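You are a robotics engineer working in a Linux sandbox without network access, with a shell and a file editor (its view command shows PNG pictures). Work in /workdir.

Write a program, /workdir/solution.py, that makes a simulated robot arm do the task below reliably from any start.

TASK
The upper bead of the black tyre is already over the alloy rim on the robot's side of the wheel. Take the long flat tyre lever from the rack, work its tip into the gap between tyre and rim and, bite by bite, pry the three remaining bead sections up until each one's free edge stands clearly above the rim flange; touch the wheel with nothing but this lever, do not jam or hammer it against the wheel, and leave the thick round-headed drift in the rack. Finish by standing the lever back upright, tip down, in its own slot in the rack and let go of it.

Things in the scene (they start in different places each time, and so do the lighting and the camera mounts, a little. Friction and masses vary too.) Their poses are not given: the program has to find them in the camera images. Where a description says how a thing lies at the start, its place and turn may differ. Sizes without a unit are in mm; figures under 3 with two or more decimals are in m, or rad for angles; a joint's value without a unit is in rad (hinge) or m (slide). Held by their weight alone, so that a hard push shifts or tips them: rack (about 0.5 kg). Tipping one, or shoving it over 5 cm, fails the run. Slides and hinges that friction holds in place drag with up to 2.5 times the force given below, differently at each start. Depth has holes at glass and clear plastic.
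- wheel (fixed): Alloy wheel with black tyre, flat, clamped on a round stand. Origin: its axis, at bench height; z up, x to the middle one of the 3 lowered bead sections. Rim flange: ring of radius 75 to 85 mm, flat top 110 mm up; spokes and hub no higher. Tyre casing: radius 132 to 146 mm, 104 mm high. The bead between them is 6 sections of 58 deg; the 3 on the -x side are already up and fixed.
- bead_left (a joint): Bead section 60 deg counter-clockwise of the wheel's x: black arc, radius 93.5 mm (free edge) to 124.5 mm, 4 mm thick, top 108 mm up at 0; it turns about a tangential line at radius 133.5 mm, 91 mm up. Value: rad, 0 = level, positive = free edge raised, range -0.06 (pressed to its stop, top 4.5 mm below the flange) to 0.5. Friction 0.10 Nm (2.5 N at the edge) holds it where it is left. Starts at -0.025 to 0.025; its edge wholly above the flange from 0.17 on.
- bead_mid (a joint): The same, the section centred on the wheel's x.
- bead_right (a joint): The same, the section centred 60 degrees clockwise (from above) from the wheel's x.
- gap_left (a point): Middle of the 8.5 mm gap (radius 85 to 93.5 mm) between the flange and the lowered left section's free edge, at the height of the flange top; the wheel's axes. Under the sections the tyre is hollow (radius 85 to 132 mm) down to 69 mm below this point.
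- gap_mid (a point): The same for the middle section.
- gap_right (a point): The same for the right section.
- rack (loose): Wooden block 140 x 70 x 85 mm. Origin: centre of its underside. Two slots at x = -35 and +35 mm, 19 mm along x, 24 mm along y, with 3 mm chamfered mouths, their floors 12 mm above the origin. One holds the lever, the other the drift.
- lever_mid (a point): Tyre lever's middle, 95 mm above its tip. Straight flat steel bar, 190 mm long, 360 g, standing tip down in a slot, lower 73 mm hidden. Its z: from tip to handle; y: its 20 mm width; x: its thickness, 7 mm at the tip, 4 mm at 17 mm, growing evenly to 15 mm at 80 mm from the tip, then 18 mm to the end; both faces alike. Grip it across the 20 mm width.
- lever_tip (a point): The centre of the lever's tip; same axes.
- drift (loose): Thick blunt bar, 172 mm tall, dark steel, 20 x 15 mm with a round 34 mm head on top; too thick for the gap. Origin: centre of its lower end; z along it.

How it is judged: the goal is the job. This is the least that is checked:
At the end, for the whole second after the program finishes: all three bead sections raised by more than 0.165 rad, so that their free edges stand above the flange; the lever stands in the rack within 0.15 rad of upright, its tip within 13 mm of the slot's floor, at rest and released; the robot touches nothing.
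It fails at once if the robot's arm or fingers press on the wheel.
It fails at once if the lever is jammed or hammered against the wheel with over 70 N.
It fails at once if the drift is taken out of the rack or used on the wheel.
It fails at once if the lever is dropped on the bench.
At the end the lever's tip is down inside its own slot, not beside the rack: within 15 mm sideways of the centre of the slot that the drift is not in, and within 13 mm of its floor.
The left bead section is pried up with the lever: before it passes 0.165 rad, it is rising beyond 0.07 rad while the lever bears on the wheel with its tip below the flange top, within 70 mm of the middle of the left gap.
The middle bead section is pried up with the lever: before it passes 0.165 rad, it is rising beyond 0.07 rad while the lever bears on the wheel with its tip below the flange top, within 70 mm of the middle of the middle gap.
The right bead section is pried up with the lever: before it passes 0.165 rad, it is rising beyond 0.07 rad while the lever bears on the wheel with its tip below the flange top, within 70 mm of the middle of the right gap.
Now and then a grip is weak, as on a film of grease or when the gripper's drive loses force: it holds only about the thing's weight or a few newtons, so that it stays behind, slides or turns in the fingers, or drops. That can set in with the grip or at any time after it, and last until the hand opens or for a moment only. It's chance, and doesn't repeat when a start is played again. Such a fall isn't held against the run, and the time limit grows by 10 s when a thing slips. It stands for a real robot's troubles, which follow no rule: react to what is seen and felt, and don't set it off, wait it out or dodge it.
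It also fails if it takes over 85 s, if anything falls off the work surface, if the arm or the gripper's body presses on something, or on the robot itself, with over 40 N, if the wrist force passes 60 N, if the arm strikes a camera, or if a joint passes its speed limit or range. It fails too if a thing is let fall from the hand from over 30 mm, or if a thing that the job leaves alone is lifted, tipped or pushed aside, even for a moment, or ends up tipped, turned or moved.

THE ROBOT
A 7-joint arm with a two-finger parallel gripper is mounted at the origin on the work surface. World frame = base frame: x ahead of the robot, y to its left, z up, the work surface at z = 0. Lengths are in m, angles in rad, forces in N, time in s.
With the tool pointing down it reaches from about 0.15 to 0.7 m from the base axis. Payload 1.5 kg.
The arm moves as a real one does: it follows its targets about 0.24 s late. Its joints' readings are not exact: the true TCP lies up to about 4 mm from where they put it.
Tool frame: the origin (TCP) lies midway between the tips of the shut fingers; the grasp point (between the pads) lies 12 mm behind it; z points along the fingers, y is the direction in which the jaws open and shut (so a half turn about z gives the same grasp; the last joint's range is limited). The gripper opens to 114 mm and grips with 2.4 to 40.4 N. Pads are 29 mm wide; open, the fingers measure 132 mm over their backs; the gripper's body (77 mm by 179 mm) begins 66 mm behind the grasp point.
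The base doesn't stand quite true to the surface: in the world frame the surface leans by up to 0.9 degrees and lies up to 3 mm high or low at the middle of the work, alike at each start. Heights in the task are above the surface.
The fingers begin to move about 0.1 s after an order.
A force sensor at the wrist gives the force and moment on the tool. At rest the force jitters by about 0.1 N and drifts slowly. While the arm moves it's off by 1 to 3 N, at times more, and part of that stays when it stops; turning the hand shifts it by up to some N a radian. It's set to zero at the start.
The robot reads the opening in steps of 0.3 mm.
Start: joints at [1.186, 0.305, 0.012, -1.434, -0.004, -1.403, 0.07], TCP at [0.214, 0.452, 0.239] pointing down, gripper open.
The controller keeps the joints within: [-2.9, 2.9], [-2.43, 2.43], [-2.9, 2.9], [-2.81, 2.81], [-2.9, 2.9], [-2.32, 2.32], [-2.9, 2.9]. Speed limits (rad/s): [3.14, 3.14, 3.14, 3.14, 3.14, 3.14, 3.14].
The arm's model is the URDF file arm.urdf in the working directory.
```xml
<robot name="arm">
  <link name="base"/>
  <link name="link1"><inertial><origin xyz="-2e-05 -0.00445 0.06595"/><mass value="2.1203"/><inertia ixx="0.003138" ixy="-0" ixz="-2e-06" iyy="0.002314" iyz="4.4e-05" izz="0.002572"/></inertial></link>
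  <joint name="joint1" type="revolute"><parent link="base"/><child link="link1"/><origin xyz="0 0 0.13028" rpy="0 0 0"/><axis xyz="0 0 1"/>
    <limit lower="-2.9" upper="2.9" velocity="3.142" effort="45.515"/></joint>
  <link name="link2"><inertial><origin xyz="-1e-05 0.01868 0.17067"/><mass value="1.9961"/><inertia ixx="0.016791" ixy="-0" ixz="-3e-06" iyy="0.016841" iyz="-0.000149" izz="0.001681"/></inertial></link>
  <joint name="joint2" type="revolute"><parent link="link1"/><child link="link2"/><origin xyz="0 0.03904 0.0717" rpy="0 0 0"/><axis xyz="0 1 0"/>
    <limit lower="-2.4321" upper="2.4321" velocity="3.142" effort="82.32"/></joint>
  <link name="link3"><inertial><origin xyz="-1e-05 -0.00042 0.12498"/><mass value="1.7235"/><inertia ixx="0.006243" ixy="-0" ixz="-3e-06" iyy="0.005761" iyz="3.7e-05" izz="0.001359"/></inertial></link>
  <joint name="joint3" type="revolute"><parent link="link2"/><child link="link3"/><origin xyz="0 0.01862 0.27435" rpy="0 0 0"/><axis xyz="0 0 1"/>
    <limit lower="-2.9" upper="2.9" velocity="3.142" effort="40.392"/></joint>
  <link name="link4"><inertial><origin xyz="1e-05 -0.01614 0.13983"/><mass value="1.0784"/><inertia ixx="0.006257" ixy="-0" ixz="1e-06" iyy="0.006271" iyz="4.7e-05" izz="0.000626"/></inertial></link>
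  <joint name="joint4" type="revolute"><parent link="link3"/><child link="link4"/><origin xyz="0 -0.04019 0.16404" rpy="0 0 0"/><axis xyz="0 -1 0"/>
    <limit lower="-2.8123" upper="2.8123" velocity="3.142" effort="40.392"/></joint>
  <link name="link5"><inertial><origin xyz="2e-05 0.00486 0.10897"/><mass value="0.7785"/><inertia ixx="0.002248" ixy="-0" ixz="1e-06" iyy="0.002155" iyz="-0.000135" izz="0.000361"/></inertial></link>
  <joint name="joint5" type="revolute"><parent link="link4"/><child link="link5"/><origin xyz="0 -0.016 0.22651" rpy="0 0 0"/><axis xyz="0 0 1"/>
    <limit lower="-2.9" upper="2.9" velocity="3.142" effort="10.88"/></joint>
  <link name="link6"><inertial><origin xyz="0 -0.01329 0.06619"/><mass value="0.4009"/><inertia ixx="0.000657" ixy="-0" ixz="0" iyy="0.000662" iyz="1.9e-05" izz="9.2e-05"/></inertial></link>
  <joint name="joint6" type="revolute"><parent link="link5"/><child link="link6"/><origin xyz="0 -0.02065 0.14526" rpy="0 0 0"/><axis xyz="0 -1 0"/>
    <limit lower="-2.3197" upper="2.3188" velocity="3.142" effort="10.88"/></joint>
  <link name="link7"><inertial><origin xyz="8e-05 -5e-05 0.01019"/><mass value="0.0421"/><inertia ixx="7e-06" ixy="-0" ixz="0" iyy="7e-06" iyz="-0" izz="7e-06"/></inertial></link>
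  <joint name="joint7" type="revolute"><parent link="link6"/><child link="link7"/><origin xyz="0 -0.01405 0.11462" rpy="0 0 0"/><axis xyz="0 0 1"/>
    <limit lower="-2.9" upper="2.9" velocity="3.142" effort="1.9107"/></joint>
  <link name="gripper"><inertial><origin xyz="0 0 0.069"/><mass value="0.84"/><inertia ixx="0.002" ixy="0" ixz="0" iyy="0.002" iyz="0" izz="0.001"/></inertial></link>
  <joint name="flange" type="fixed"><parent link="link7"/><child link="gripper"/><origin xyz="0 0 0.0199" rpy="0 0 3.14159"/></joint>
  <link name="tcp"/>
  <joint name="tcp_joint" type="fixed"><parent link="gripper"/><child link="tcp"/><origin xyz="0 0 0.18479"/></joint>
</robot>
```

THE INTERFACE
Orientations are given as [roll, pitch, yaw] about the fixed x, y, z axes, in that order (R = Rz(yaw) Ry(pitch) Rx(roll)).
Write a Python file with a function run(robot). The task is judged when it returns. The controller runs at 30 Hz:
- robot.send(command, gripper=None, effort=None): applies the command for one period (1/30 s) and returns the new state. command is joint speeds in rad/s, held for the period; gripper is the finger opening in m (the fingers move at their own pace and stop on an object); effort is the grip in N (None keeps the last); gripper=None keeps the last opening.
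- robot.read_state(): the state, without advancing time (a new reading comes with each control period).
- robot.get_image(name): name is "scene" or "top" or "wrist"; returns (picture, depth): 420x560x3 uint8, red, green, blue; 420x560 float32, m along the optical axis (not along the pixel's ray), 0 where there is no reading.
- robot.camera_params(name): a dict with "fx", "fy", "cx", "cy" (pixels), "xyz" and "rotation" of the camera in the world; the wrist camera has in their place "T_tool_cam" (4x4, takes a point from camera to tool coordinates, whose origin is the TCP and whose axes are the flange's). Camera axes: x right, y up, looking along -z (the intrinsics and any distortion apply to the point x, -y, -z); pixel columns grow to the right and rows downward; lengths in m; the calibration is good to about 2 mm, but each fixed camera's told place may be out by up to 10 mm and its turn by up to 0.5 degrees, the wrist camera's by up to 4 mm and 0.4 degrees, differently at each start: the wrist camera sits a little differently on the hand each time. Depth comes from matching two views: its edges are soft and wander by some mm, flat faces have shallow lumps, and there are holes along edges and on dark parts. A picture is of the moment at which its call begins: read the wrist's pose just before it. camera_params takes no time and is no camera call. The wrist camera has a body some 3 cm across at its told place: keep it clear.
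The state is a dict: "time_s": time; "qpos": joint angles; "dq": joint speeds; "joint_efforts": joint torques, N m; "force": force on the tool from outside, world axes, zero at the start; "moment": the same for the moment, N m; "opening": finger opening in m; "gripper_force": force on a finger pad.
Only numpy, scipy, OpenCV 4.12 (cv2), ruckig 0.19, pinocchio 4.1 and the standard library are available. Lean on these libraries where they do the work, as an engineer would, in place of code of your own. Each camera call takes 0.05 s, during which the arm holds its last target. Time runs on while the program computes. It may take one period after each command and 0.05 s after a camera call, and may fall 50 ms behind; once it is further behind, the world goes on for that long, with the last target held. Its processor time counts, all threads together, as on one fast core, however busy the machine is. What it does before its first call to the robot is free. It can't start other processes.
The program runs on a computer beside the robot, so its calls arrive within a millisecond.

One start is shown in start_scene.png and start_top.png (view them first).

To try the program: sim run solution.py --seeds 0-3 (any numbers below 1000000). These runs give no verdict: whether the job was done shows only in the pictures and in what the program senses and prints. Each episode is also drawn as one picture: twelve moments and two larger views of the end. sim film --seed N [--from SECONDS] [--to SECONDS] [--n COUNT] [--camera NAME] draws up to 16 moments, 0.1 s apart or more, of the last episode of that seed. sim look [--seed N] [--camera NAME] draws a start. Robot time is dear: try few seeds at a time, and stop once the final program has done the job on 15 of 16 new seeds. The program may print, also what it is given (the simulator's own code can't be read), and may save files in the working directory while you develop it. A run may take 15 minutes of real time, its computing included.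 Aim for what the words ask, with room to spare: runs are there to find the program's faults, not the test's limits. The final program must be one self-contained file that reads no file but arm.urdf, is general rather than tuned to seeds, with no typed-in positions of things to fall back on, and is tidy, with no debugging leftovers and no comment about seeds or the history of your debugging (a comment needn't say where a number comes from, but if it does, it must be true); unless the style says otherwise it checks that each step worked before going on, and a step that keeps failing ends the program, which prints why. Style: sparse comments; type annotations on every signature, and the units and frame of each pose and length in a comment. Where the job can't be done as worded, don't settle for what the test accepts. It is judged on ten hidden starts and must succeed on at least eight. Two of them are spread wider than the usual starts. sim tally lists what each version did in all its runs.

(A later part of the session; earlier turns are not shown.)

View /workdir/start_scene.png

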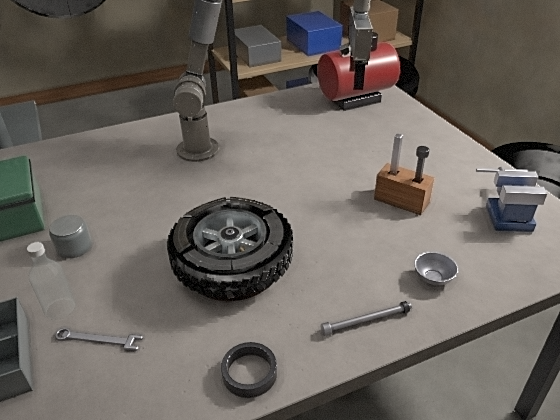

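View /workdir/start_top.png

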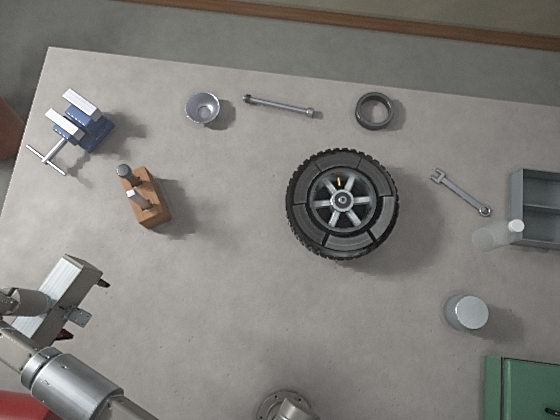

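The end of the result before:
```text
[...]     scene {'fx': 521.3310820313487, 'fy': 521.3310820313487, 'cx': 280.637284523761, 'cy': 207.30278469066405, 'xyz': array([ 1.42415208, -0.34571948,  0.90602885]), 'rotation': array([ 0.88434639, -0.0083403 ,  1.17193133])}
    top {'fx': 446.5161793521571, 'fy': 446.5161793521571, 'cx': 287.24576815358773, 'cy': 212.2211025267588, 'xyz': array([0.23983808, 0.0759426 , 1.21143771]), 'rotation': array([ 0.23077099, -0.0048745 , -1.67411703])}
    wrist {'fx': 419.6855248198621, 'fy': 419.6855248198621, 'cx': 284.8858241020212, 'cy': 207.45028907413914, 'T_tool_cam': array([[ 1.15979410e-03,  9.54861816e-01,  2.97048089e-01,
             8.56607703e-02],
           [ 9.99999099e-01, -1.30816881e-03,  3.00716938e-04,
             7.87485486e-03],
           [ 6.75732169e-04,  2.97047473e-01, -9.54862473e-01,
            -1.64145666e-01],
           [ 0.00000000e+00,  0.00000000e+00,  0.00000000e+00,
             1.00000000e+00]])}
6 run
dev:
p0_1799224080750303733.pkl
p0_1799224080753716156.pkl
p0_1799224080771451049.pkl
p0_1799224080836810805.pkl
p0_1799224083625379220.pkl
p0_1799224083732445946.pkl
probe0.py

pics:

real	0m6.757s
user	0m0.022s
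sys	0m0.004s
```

```bash
cd /workdir; cat > dev/v.py <<'E'
import numpy as np, pickle, glob, cv2
from scipy.spatial.transform import Rotation as Rot
def cloud(dep,p,T=None):
    if T is None:
        T=np.eye(4);T[:3,:3]=Rot.from_euler('xyz',p['rotation']).as_matrix();T[:3,3]=p['xyz']
    v,u=np.mgrid[:420,:560]
    P=np.stack([(u-p['cx'])/p['fx']*dep,-(v-p['cy'])/p['fy']*dep,-dep],-1)
    return P@T[:3,:3].T+T[:3,3]
def cm(z,lo,hi,valid):
    im=cv2.applyColorMap((np.clip((z-lo)/(hi-lo),0,1)*255).astype(np.uint8),cv2.COLORMAP_TURBO);im[~valid]=0;return im
if __name__=='__main__':
    rows=[]
    for f in sorted(glob.glob('dev/p0_*')):
        d=pickle.load(open(f,'rb'));r=[]
        for n in ('top','scene'):
            (im,dep),p=d[n];P=cloud(dep,p)
            r+= [im[...,::-1],cm(P[...,2],-.02,.22,dep>0)]
        rows.append(np.hstack(r))
    cv2.imwrite('dev/a.png',np.vstack(rows[:3]));cv2.imwrite('dev/b.png',np.vstack(rows[3:]))
    cv2.imwrite('dev/c.png',d['wrist'][0][0][...,::-1])
E
python3 dev/v.py
```

View /workdir/dev/a.png

View /workdir/dev/b.png

View /workdir/dev/c.png

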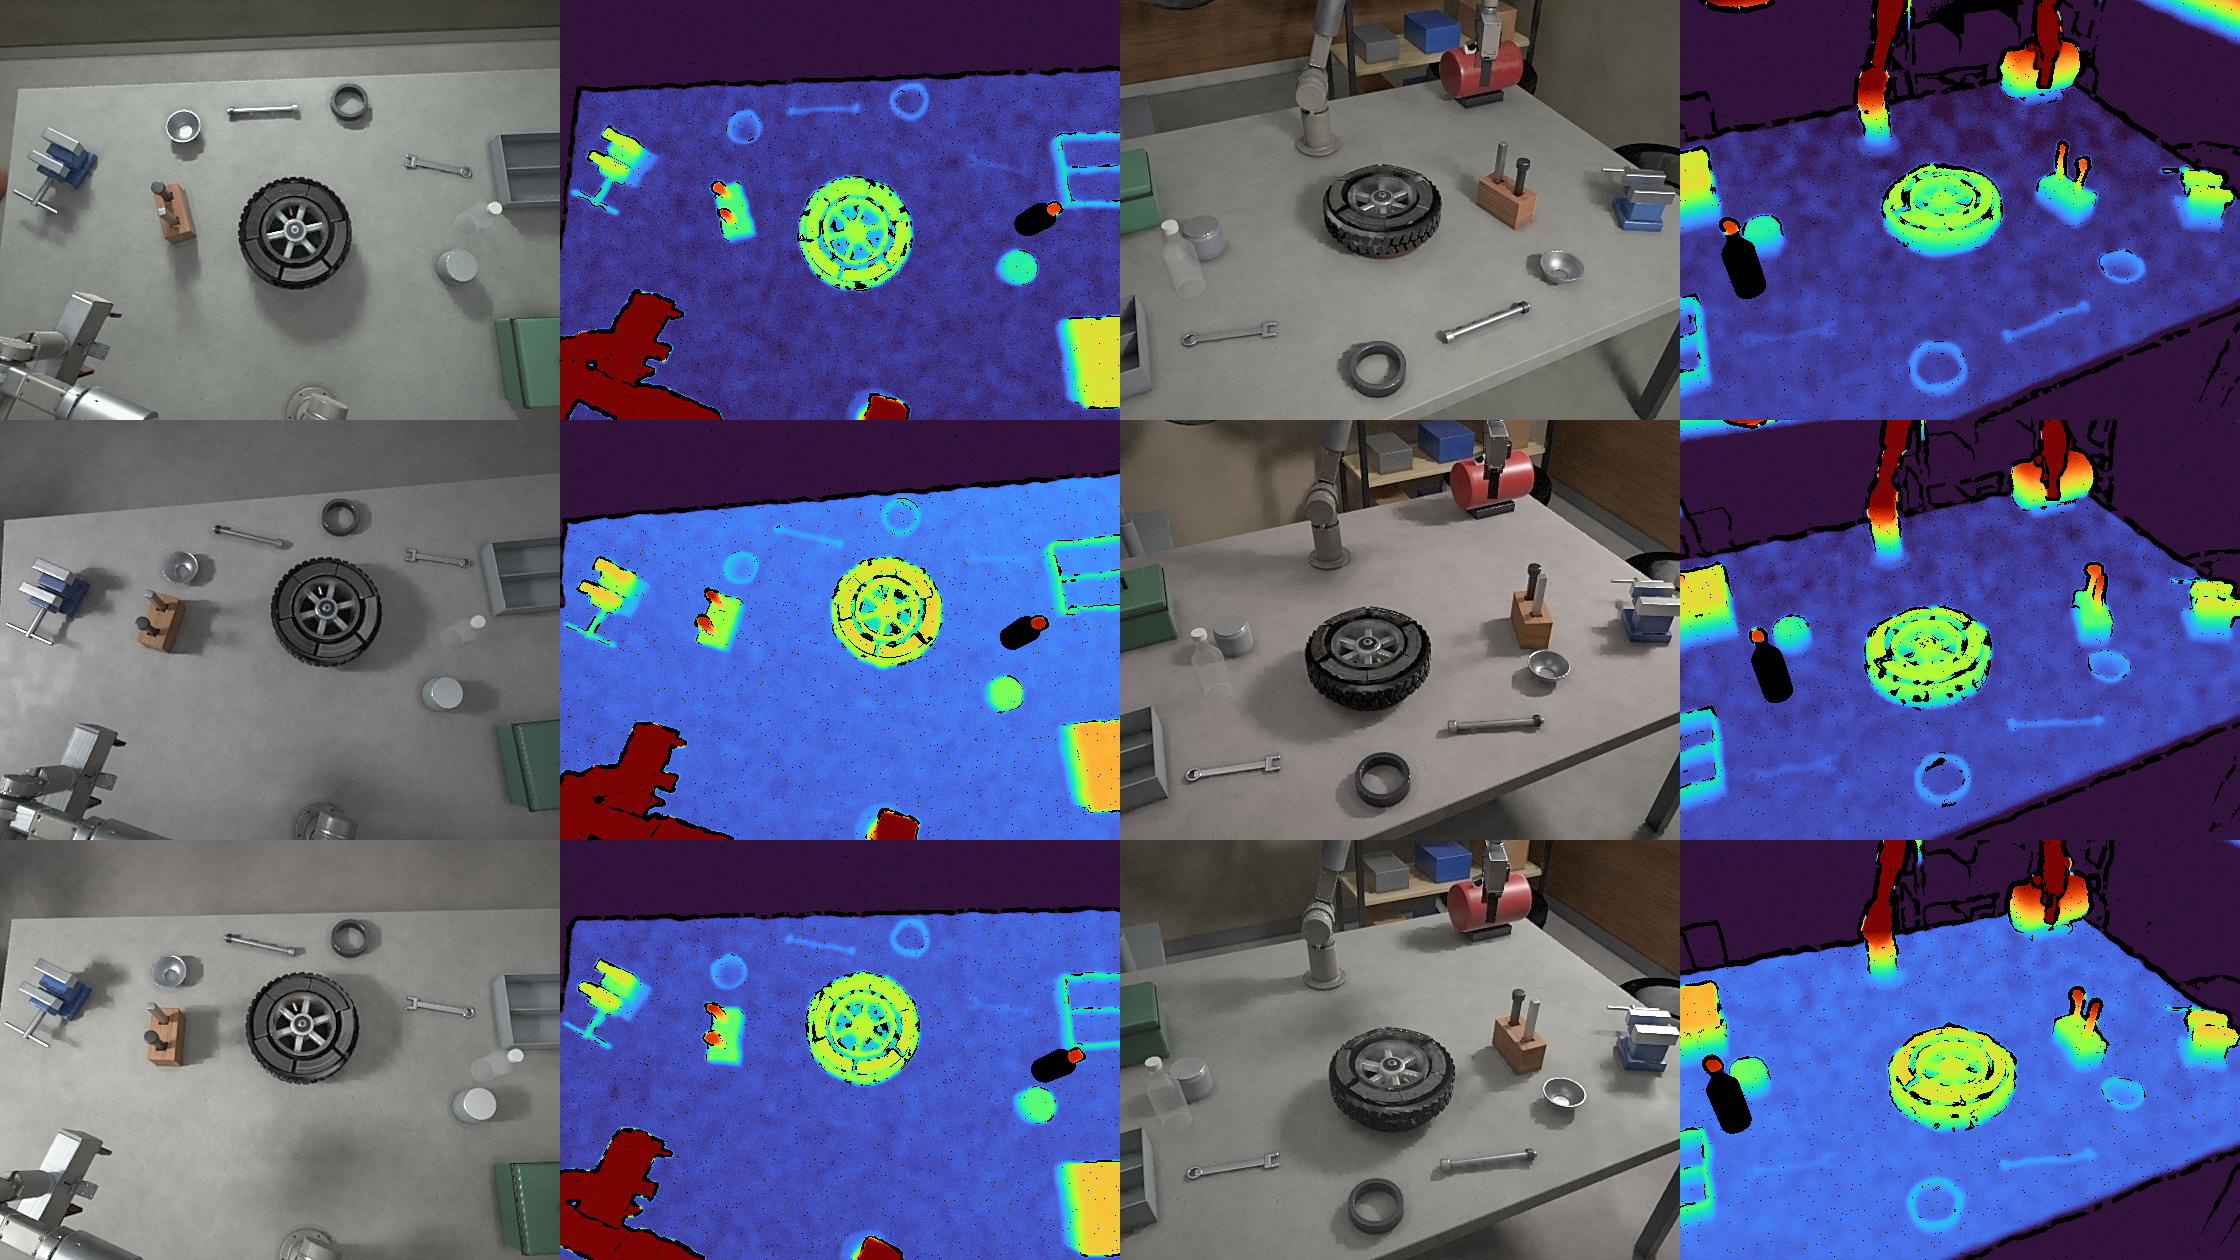

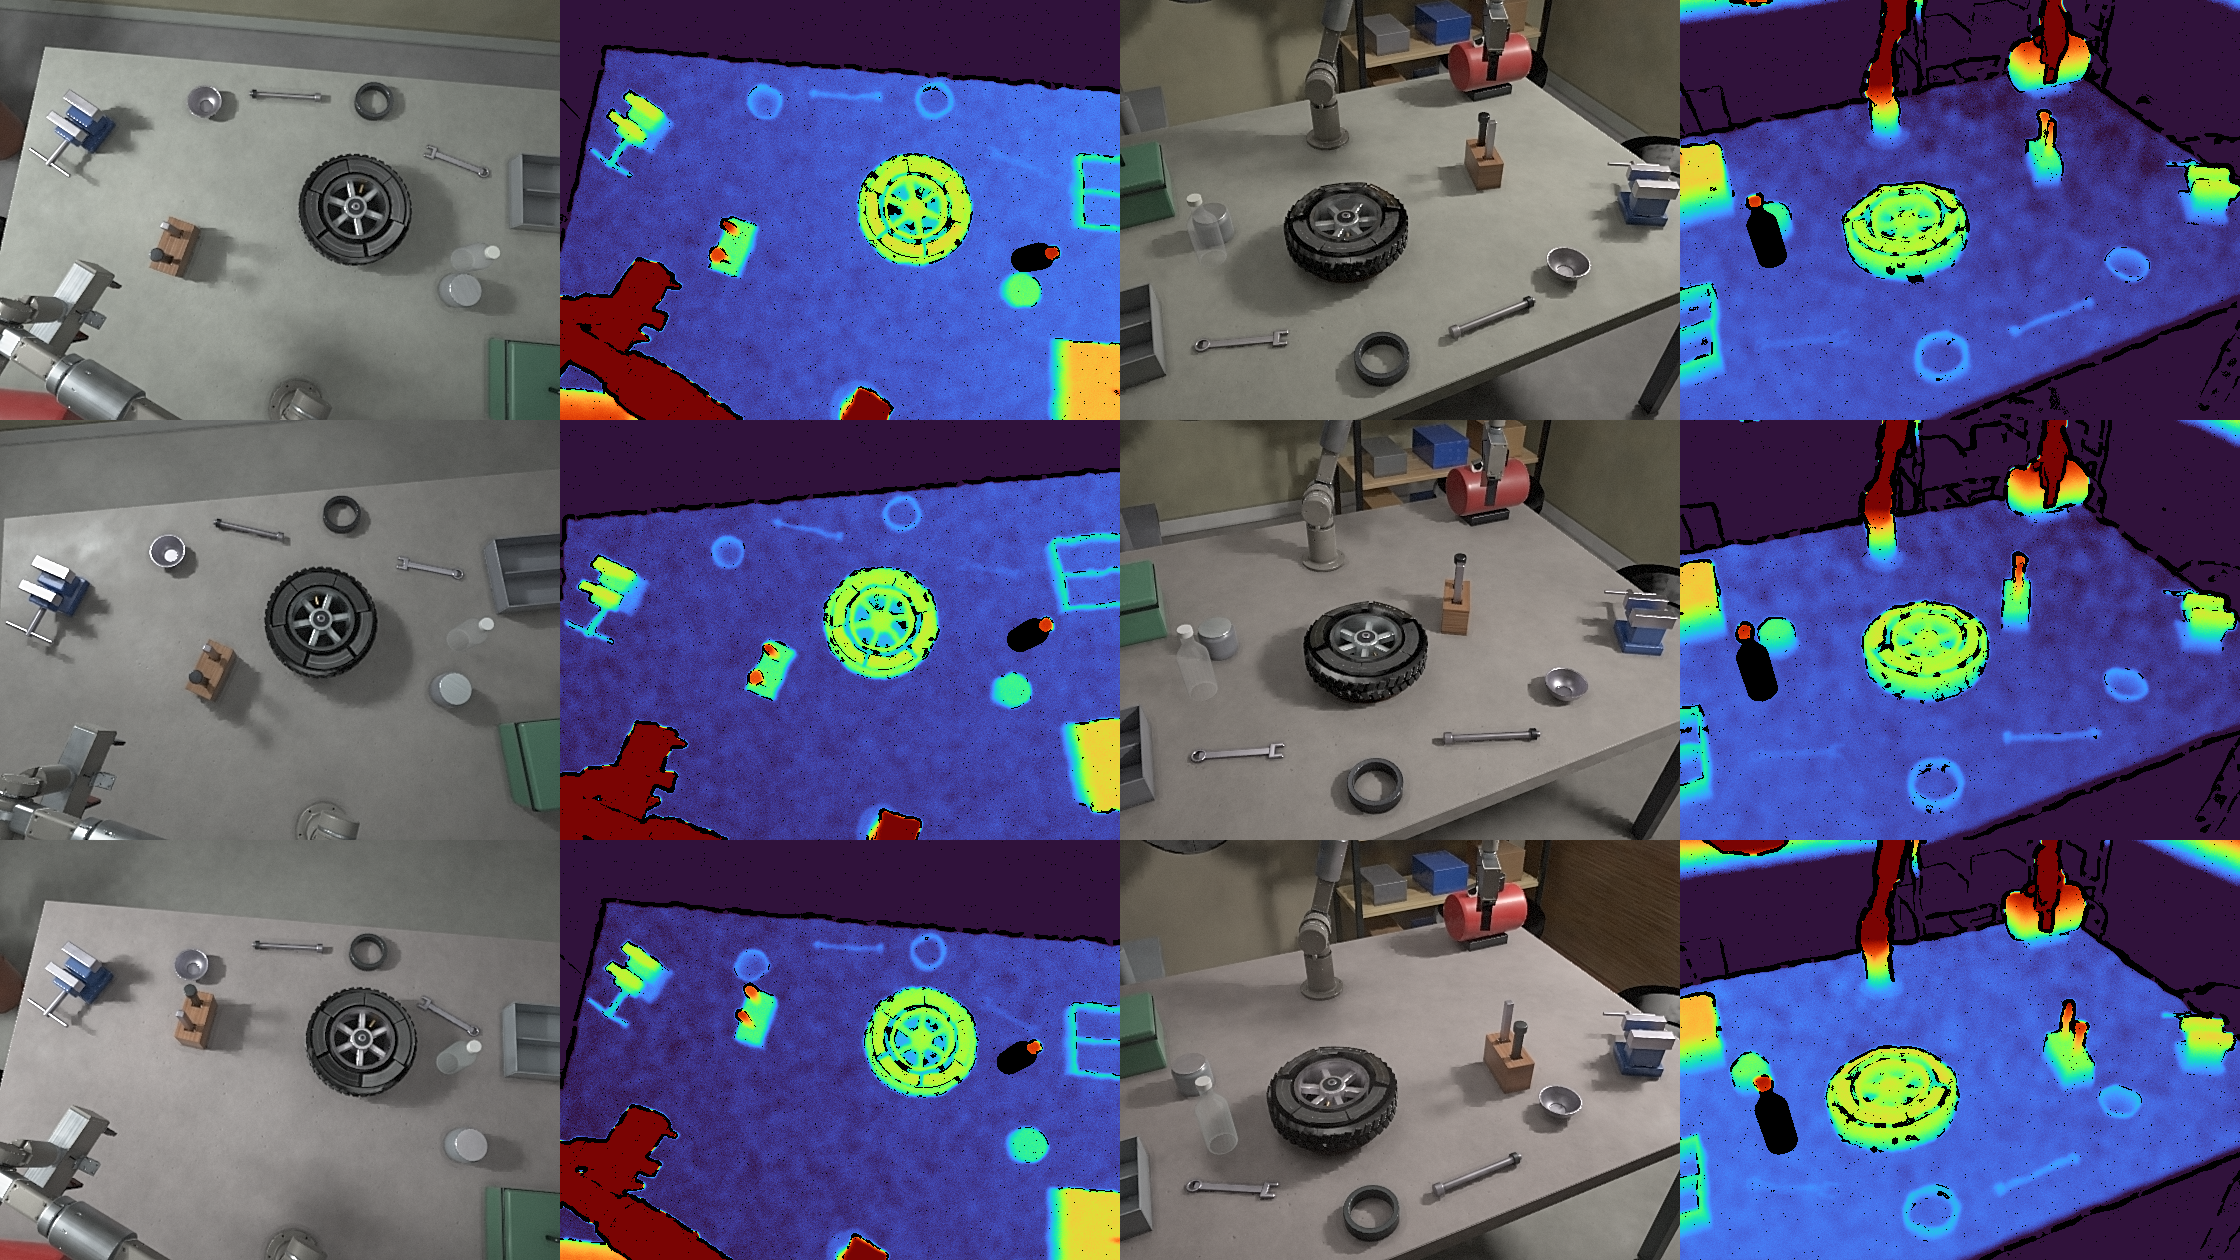

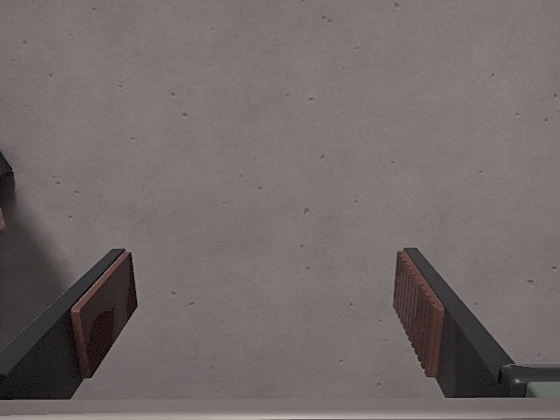

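```bash
cd /workdir; cat > dev/coarse.py <<'E'
import sys; sys.path.insert(0,'dev')
from v import *
import pinocchio as pin, time
from scipy import ndimage
m=pin.buildModelFromUrdf('arm.urdf');dd=m.createData()
q=np.array([1.186, 0.305, 0.012, -1.434, -0.004, -1.403, 0.07])
pin.framesForwardKinematics(m,dd,q);print(dd.oMf[m.getFrameId('tcp')])
ims=[]
for f in sorted(glob.glob('dev/p0_*')):
    d=pickle.load(open(f,'rb'))
    for n in ('top','scene'):
        (im,dep),p=d[n];P=cloud(dep,p)[dep>0]
        P=P[(np.hypot(P[:,0],P[:,1])<.85)&(P[:,0]>.1)]
        s=P[np.abs(P[:,2])<.04][::7]
        for tol in (.04,.015,.008,.005):
            A=np.c_[s[:,:2],np.ones(len(s))]
            if tol==.04: c=np.array([0,0,np.median(s[:,2])])
            k=np.abs(s[:,2]-A@c)<tol
            c=np.linalg.lstsq(A[k],s[k,2],rcond=None)[0]
        h=P[:,2]-np.c_[P[:,:2],np.ones(len(P))]@c
        H=np.zeros((200,320),np.float32)
        i=((P[:,0]-.1)/.004).astype(int);j=((P[:,1]+.64)/.004).astype(int);k=(i<200)&(j>=0)&(j<320)
        np.maximum.at(H,(i[k],j[k]),h[k])
        M=((H>.085)&(H<.135)).astype(np.float32)
        y,x=np.mgrid[-45:46,-45:46]*.004;r=np.hypot(x,y)
        K=((r<.14)&(r>.07))*1.-((r>.15)&(r<.18))*1.
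        S=cv2.filter2D(M,-1,K.astype(np.float32));a=np.unravel_index(S.argmax(),S.shape)
        print(n,c.round(4),'wheel',.1+a[0]*.004,a[1]*.004-.64,S.max())
        if n=='top':
            L,nn=ndimage.label((H>.15)&(H<.22))
            for l in range(1,nn+1):
                w=np.argwhere(L==l)
                if len(w)>4:print('   post',(w.mean(0)*.004+[.1,-.64]).round(3),len(w),H[L==l].max().round(3))
        ims.append(cm(H,0,.22,H>-1)[::-1,::-1])
cv2.imwrite('dev/a.png',np.vstack([np.hstack(ims[i:i+4]) for i in (0,4,8)]))
E
python3 dev/coarse.py
```

View /workdir/dev/a.png

```text
  R =
    0.428361     0.903608  0.000176362
    0.903608    -0.428361 -0.000483002
-0.000360898  0.000366261           -1
  p = 0.214141 0.451736 0.238406

top [ 0.0041 -0.0013 -0.0091] wheel 0.45199999999999996 0.040000000000000036 2237.0
   post [ 0.471 -0.438] 44 0.194
   post [0.491 0.353] 22 0.205
   post [0.502 0.367] 5 0.18
   post [0.559 0.373] 42 0.19
scene [ 0.0084 -0.005  -0.0125] wheel 0.472 0.02400000000000002 1909.0
top [ 0.0102 -0.007   0.0088] wheel 0.5640000000000001 -0.06399999999999995 2242.0
   post [ 0.47  -0.415] 56 0.193
   post [0.55  0.387] 43 0.188
   post [0.562 0.407] 5 0.166
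   post [0.618 0.365] 28 0.201
scene [ 0.0073 -0.0008 -0.0063] wheel 0.5640000000000001 -0.06399999999999995 2002.0
top [ 0.0052 -0.0069 -0.    ] wheel 0.58 -0.0040000000000000036 2252.0
   post [ 0.466 -0.492] 52 0.195
   post [0.536 0.361] 57 0.189
   post [0.607 0.361] 31 0.205
scene [ 0.0004 -0.0033  0.0116] wheel 0.5760000000000001 -0.0040000000000000036 2048.0
top [ 0.005  -0.0144  0.0016] wheel 0.516 -0.11199999999999999 2268.0
   post [ 0.118 -0.587] 5 0.169
   post [0.343 0.36 ] 56 0.188
   post [0.41 0.34] 25 0.205
   post [ 0.418 -0.426] 44 0.192
scene [ 0.0091 -0.0121 -0.0078] wheel 0.528 -0.11199999999999999 1995.0
top [ 0.0056 -0.0079 -0.0064] wheel 0.524 -0.04800000000000004 2271.0
   post [0.397 0.27 ] 49 0.187
   post [ 0.448 -0.427] 54 0.194
   post [0.46  0.232] 25 0.202
scene [ 0.0025 -0.0123 -0.0025] wheel 0.532 -0.05600000000000005 1958.0
top [ 0.0043 -0.0086 -0.0083] wheel 0.556 -0.136 2261.0
   post [ 0.106 -0.581] 11 0.171
   post [ 0.534 -0.392] 51 0.192
   post [ 0.54  -0.412] 5 0.174
   post [0.556 0.321] 24 0.204
   post [0.627 0.314] 43 0.186
scene [ 0.0018 -0.0078  0.0077] wheel 0.5680000000000001 -0.14 2076.0
```

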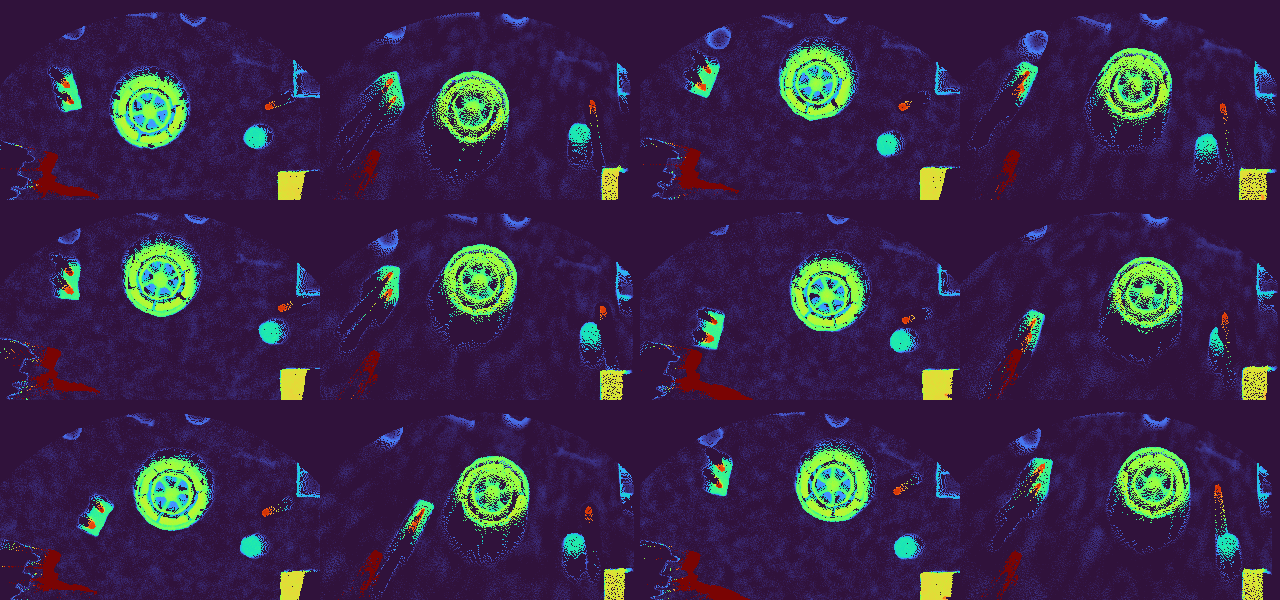

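```bash
cd /workdir; cat > dev/lib1.py <<'E'
import numpy as np, pinocchio as pin, cv2, pickle, time
from scipy import ndimage
from scipy.spatial.transform import Rotation as Rot
DT=1/30
M=pin.buildModelFromUrdf('arm.urdf');D=M.createData();F=M.getFrameId('tcp')
def fk(q):
    pin.framesForwardKinematics(M,D,q);return D.oMf[F].homogeneous.copy()
def ik(T,q,n=60):
    q=q.copy()
    for _ in range(n):
        C=fk(q);e=np.r_[T[:3,3]-C[:3,3],pin.log3(T[:3,:3]@C[:3,:3].T)]
        J=pin.computeFrameJacobian(M,D,q,F,pin.LOCAL_WORLD_ALIGNED)
        W=np.diag([1,1,.05,1,1,1,1.])
        d=W@J.T@np.linalg.solve(J@W@J.T+1e-5*np.eye(6),e)
        q+=d*min(1,.3/max(np.abs(d).max(),1e-9))
        if np.abs(e).max()<1e-6:break
    return q
def pose(p,yaw,lean=0):
    T=np.eye(4);T[:3,:3]=(Rot.from_euler('z',yaw)*Rot.from_euler('y',-lean)*Rot.from_euler('x',np.pi)).as_matrix();T[:3,3]=p;return T
def cloud(dep,p,T=None):
    if T is None:
        T=np.eye(4);T[:3,:3]=Rot.from_euler('xyz',p['rotation']).as_matrix();T[:3,3]=p['xyz']
    v,u=np.mgrid[:420,:560]
    P=np.stack([(u-p['cx'])/p['fx']*dep,-(v-p['cy'])/p['fy']*dep,-dep],-1)
    return P@T[:3,:3].T+T[:3,3]
class Arm:
    def __init__(s,r):
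        s.r=r;s.st=r.read_state();s.q=s.st['qpos'].copy();s.log=[];s.pics=[]
    def step(s,q,**k):
        v=np.clip((q-s.q)/DT,-2.5,2.5);s.q=s.q+v*DT;s.st=s.r.send(v,**k);s.log.append((s.q.copy(),s.st))
    def wait(s,t,**k):
        for _ in range(round(t/DT)):s.step(s.q,**k)
    def movej(s,T,t):
        a=s.q.copy();b=ik(T,a);n=round(t/DT);print('q',b.round(2),np.abs(fk(b)-T).max().round(4))
        for i in range(1,n+1):
            u=i/n;s.step(a+(b-a)*(10*u**3-15*u**4+6*u**5))
    def movel(s,T,t):
        A=fk(s.q);n=round(t/DT);w=pin.log3(T[:3,:3]@A[:3,:3].T)
        for i in range(1,n+1):
            u=i/n;u=10*u**3-15*u**4+6*u**5
            C=np.eye(4);C[:3,:3]=pin.exp3(w*u)@A[:3,:3];C[:3,3]=A[:3,3]+u*(T[:3,3]-A[:3,3]);s.step(ik(C,s.q))
    def snap(s,name,cam='wrist'):
        st=s.r.read_state();im,dep=s.r.get_image(cam);p=s.r.camera_params(cam)
        s.pics.append(dict(name=name,im=im,dep=dep,p=p,q=st['qpos'],t=st['time_s']))
        return cloud(dep,p,fk(st['qpos'])@p['T_tool_cam'] if cam=='wrist' else None),dep>0
def coarse(P):
    P=P[(np.hypot(P[:,0],P[:,1])<.9)&(P[:,0]>.1)]
    s=P[np.abs(P[:,2])<.04][::7];A=np.c_[s[:,:2],np.ones(len(s))];c=np.array([0,0,np.median(s[:,2])])
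    for tol in (.015,.008,.005):
        k=np.abs(s[:,2]-A@c)<tol;c=np.linalg.lstsq(A[k],s[k,2],rcond=None)[0]
    h=P[:,2]-np.c_[P[:,:2],np.ones(len(P))]@c
    H=np.zeros((200,320),np.float32)
    i=((P[:,0]-.1)/.004).astype(int);j=((P[:,1]+.64)/.004).astype(int);k=(i<200)&(j>=0)&(j<320)
    np.maximum.at(H,(i[k],j[k]),h[k])
    y,x=np.mgrid[-45:46,-45:46]*.004;r=np.hypot(x,y)
    K=((r<.14)&(r>.07))*1.-((r>.15)&(r<.18))*1.
    S=cv2.filter2D(((H>.085)&(H<.135)).astype(np.float32),-1,K.astype(np.float32));a=np.unravel_index(S.argmax(),S.shape)
    L,nn=ndimage.label((H>.15)&(H<.22));ps=[]
    for l in range(1,nn+1):
        w=np.argwhere(L==l);p=w.mean(0)*.004+[.102,-.638]
        if len(w)>14 and p[1]>0.1:ps.append((H[L==l].max(),p))
    ps.sort(key=lambda a:-a[0])
    return np.array([.102+a[0]*.004,a[1]*.004-.638]),ps[0][1],ps[1][1]
E
cat > dev/probe1.py <<'E'
import sys; sys.path.insert(0,'/workdir/dev')
from lib1 import *
def run(robot):
    a=Arm(robot)
    P,v=a.snap('top','top');w,l,d=coarse(P[v]);print(w,l,d)
    ax=l-d;ax*=np.sign(ax[0]);yaw=np.arctan2(ax[1],ax[0]);ax/=np.linalg.norm(ax)
    c=(l+d)/2
    a.movej(pose([*(c-.04*ax),.27],yaw,.3),2);a.wait(.6)
    P,v=a.snap('rack')
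    k=v&(P[...,2]>.194)&(P[...,2]<.22)&(np.linalg.norm(P[...,:2]-l,axis=-1)<.035)
    top=np.median(P[k],0);print(top,k.sum())
    a.movej(pose([*(w-[.07,0]),.29],0,.3),2);a.wait(.6);a.snap('wheel');a.snap('wheel2')
    lean=.2
    G=pose(top-[0,0,.05],yaw,lean);G[:3,3]+=G[:3,2]*.012
    U=G.copy();U[2,3]+=.09
    a.wait(.1,gripper=.06)
    a.movej(U,2);a.wait(.5);a.snap('pre');a.movel(G,1.2);a.wait(.5);a.snap('at')
    a.wait(1,gripper=0,effort=40);a.snap('grip')
    U[2,3]+=.06
    a.movel(U,1.5);a.wait(.6);a.snap('lift')
    H=pose([w[0]+.089,w[1],.11+.14+.03],0,lean+.09);H[:3,3]+=H[:3,2]*.012-[.012,0,0]
    a.movej(H,2);a.wait(.7);a.snap('hover');a.snap('s','scene')
    H[0,3]-=.009
    a.movel(H,.5);a.wait(.5)
    f0=a.st['force']
    for i in range(200):
        H[2,3]-=.01*DT;a.step(ik(H,a.q))
        if a.st['force'][2]-f0[2]>6:break
    a.wait(1);a.snap('touch')
    H[2,3]+=.04;a.movel(H,1);a.wait(.5)
    pickle.dump((a.pics,a.log),open(f'/workdir/dev/p1_{w[0]:.3f}.pkl','wb'))
E
sim run dev/probe1.py --seeds 0-1; ls pics dev
```

```text
seed 0: ran (23.77 s, 0.05 s of it while the program computed)
  peaks (forces smoothed over 0.04 s; joint_speed as a share of its limit): {'wrist_N': 8.35, 'joint_speed': 0.25}
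  printed:
    [0.582 0.002] [0.60436364 0.35654545] [0.53852174 0.36234783]
    q [ 0.77  0.48 -0.01 -1.16 -0.23 -1.31  0.88] 0.0
    [0.60473441 0.35789037 0.19682035] 641
    q [ 0.11  0.11 -0.03 -1.58 -0.02 -1.15  0.09] 0.0
    q [ 0.64  0.7  -0.01 -0.89 -0.13 -1.41  0.74] 0.0
    q [ 0.07  0.47 -0.01 -1.15 -0.01 -1.23  0.06] 0.0
seed 1: ran (27.37 s, 0.05 s of it while the program computed)
  peaks (forces smoothed over 0.04 s; joint_speed as a share of its limit): {'wrist_N': 4.28, 'joint_speed': 0.18}
  printed:
    [0.454 0.042] [0.49218182 0.35563636] [0.55727273 0.37390909]
    q [ 0.76  0.33 -0.01 -1.36 -0.15 -1.18  0.52] 0.0
    [0.50362238 0.34841864 0.19681276] 645
    q [ 0.31 -0.18 -0.04 -1.86 -0.09 -1.17  0.29] 0.0
    q [ 0.7   0.44 -0.   -1.3  -0.09 -1.22  0.45] 0.0
    q [ 0.19  0.18 -0.02 -1.56 -0.05 -1.12  0.18] 0.0
seed 0 drawn, picture: /workdir/pics/film_8_0.png
seed 1 drawn, picture: /workdir/pics/film_8_1.png
2 run
dev:
a.png
b.png
c.png
coarse.py
lib1.py
p0_1799224080750303733.pkl
p0_1799224080753716156.pkl
p0_1799224080771451049.pkl
p0_1799224080836810805.pkl
p0_1799224083625379220.pkl
p0_1799224083732445946.pkl
p1_0.454.pkl
p1_0.582.pkl
probe0.py
probe1.py
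v.py

pics:
film_8_0.png
film_8_1.png
```

```bash
cd /workdir; cat > dev/s1.py <<'E'
import sys; sys.path.insert(0,'dev')
from lib1 import *
from v import cm
pics,log=pickle.load(open(sys.argv[1],'rb'))
o=[]
for p in pics:
    if p['name'] in ('rack','wheel','pre','lift','hover','touch'):
        P=cloud(p['dep'],p['p'],fk(p['q'])@p['p']['T_tool_cam'])
        lo,hi=(.09,.13) if p['name'] in('wheel','hover','touch') else (0,.22)
        o.append(np.vstack([p['im'][...,::-1],cm(P[...,2],lo,hi,p['dep']>0)]))
cv2.imwrite('dev/a.png',np.vstack([np.hstack(o[:3]),np.hstack(o[3:])]))
E
python3 dev/s1.py dev/p1_0.582.pkl
```

View /workdir/dev/a.png

View /workdir/pics/film_8_0.png

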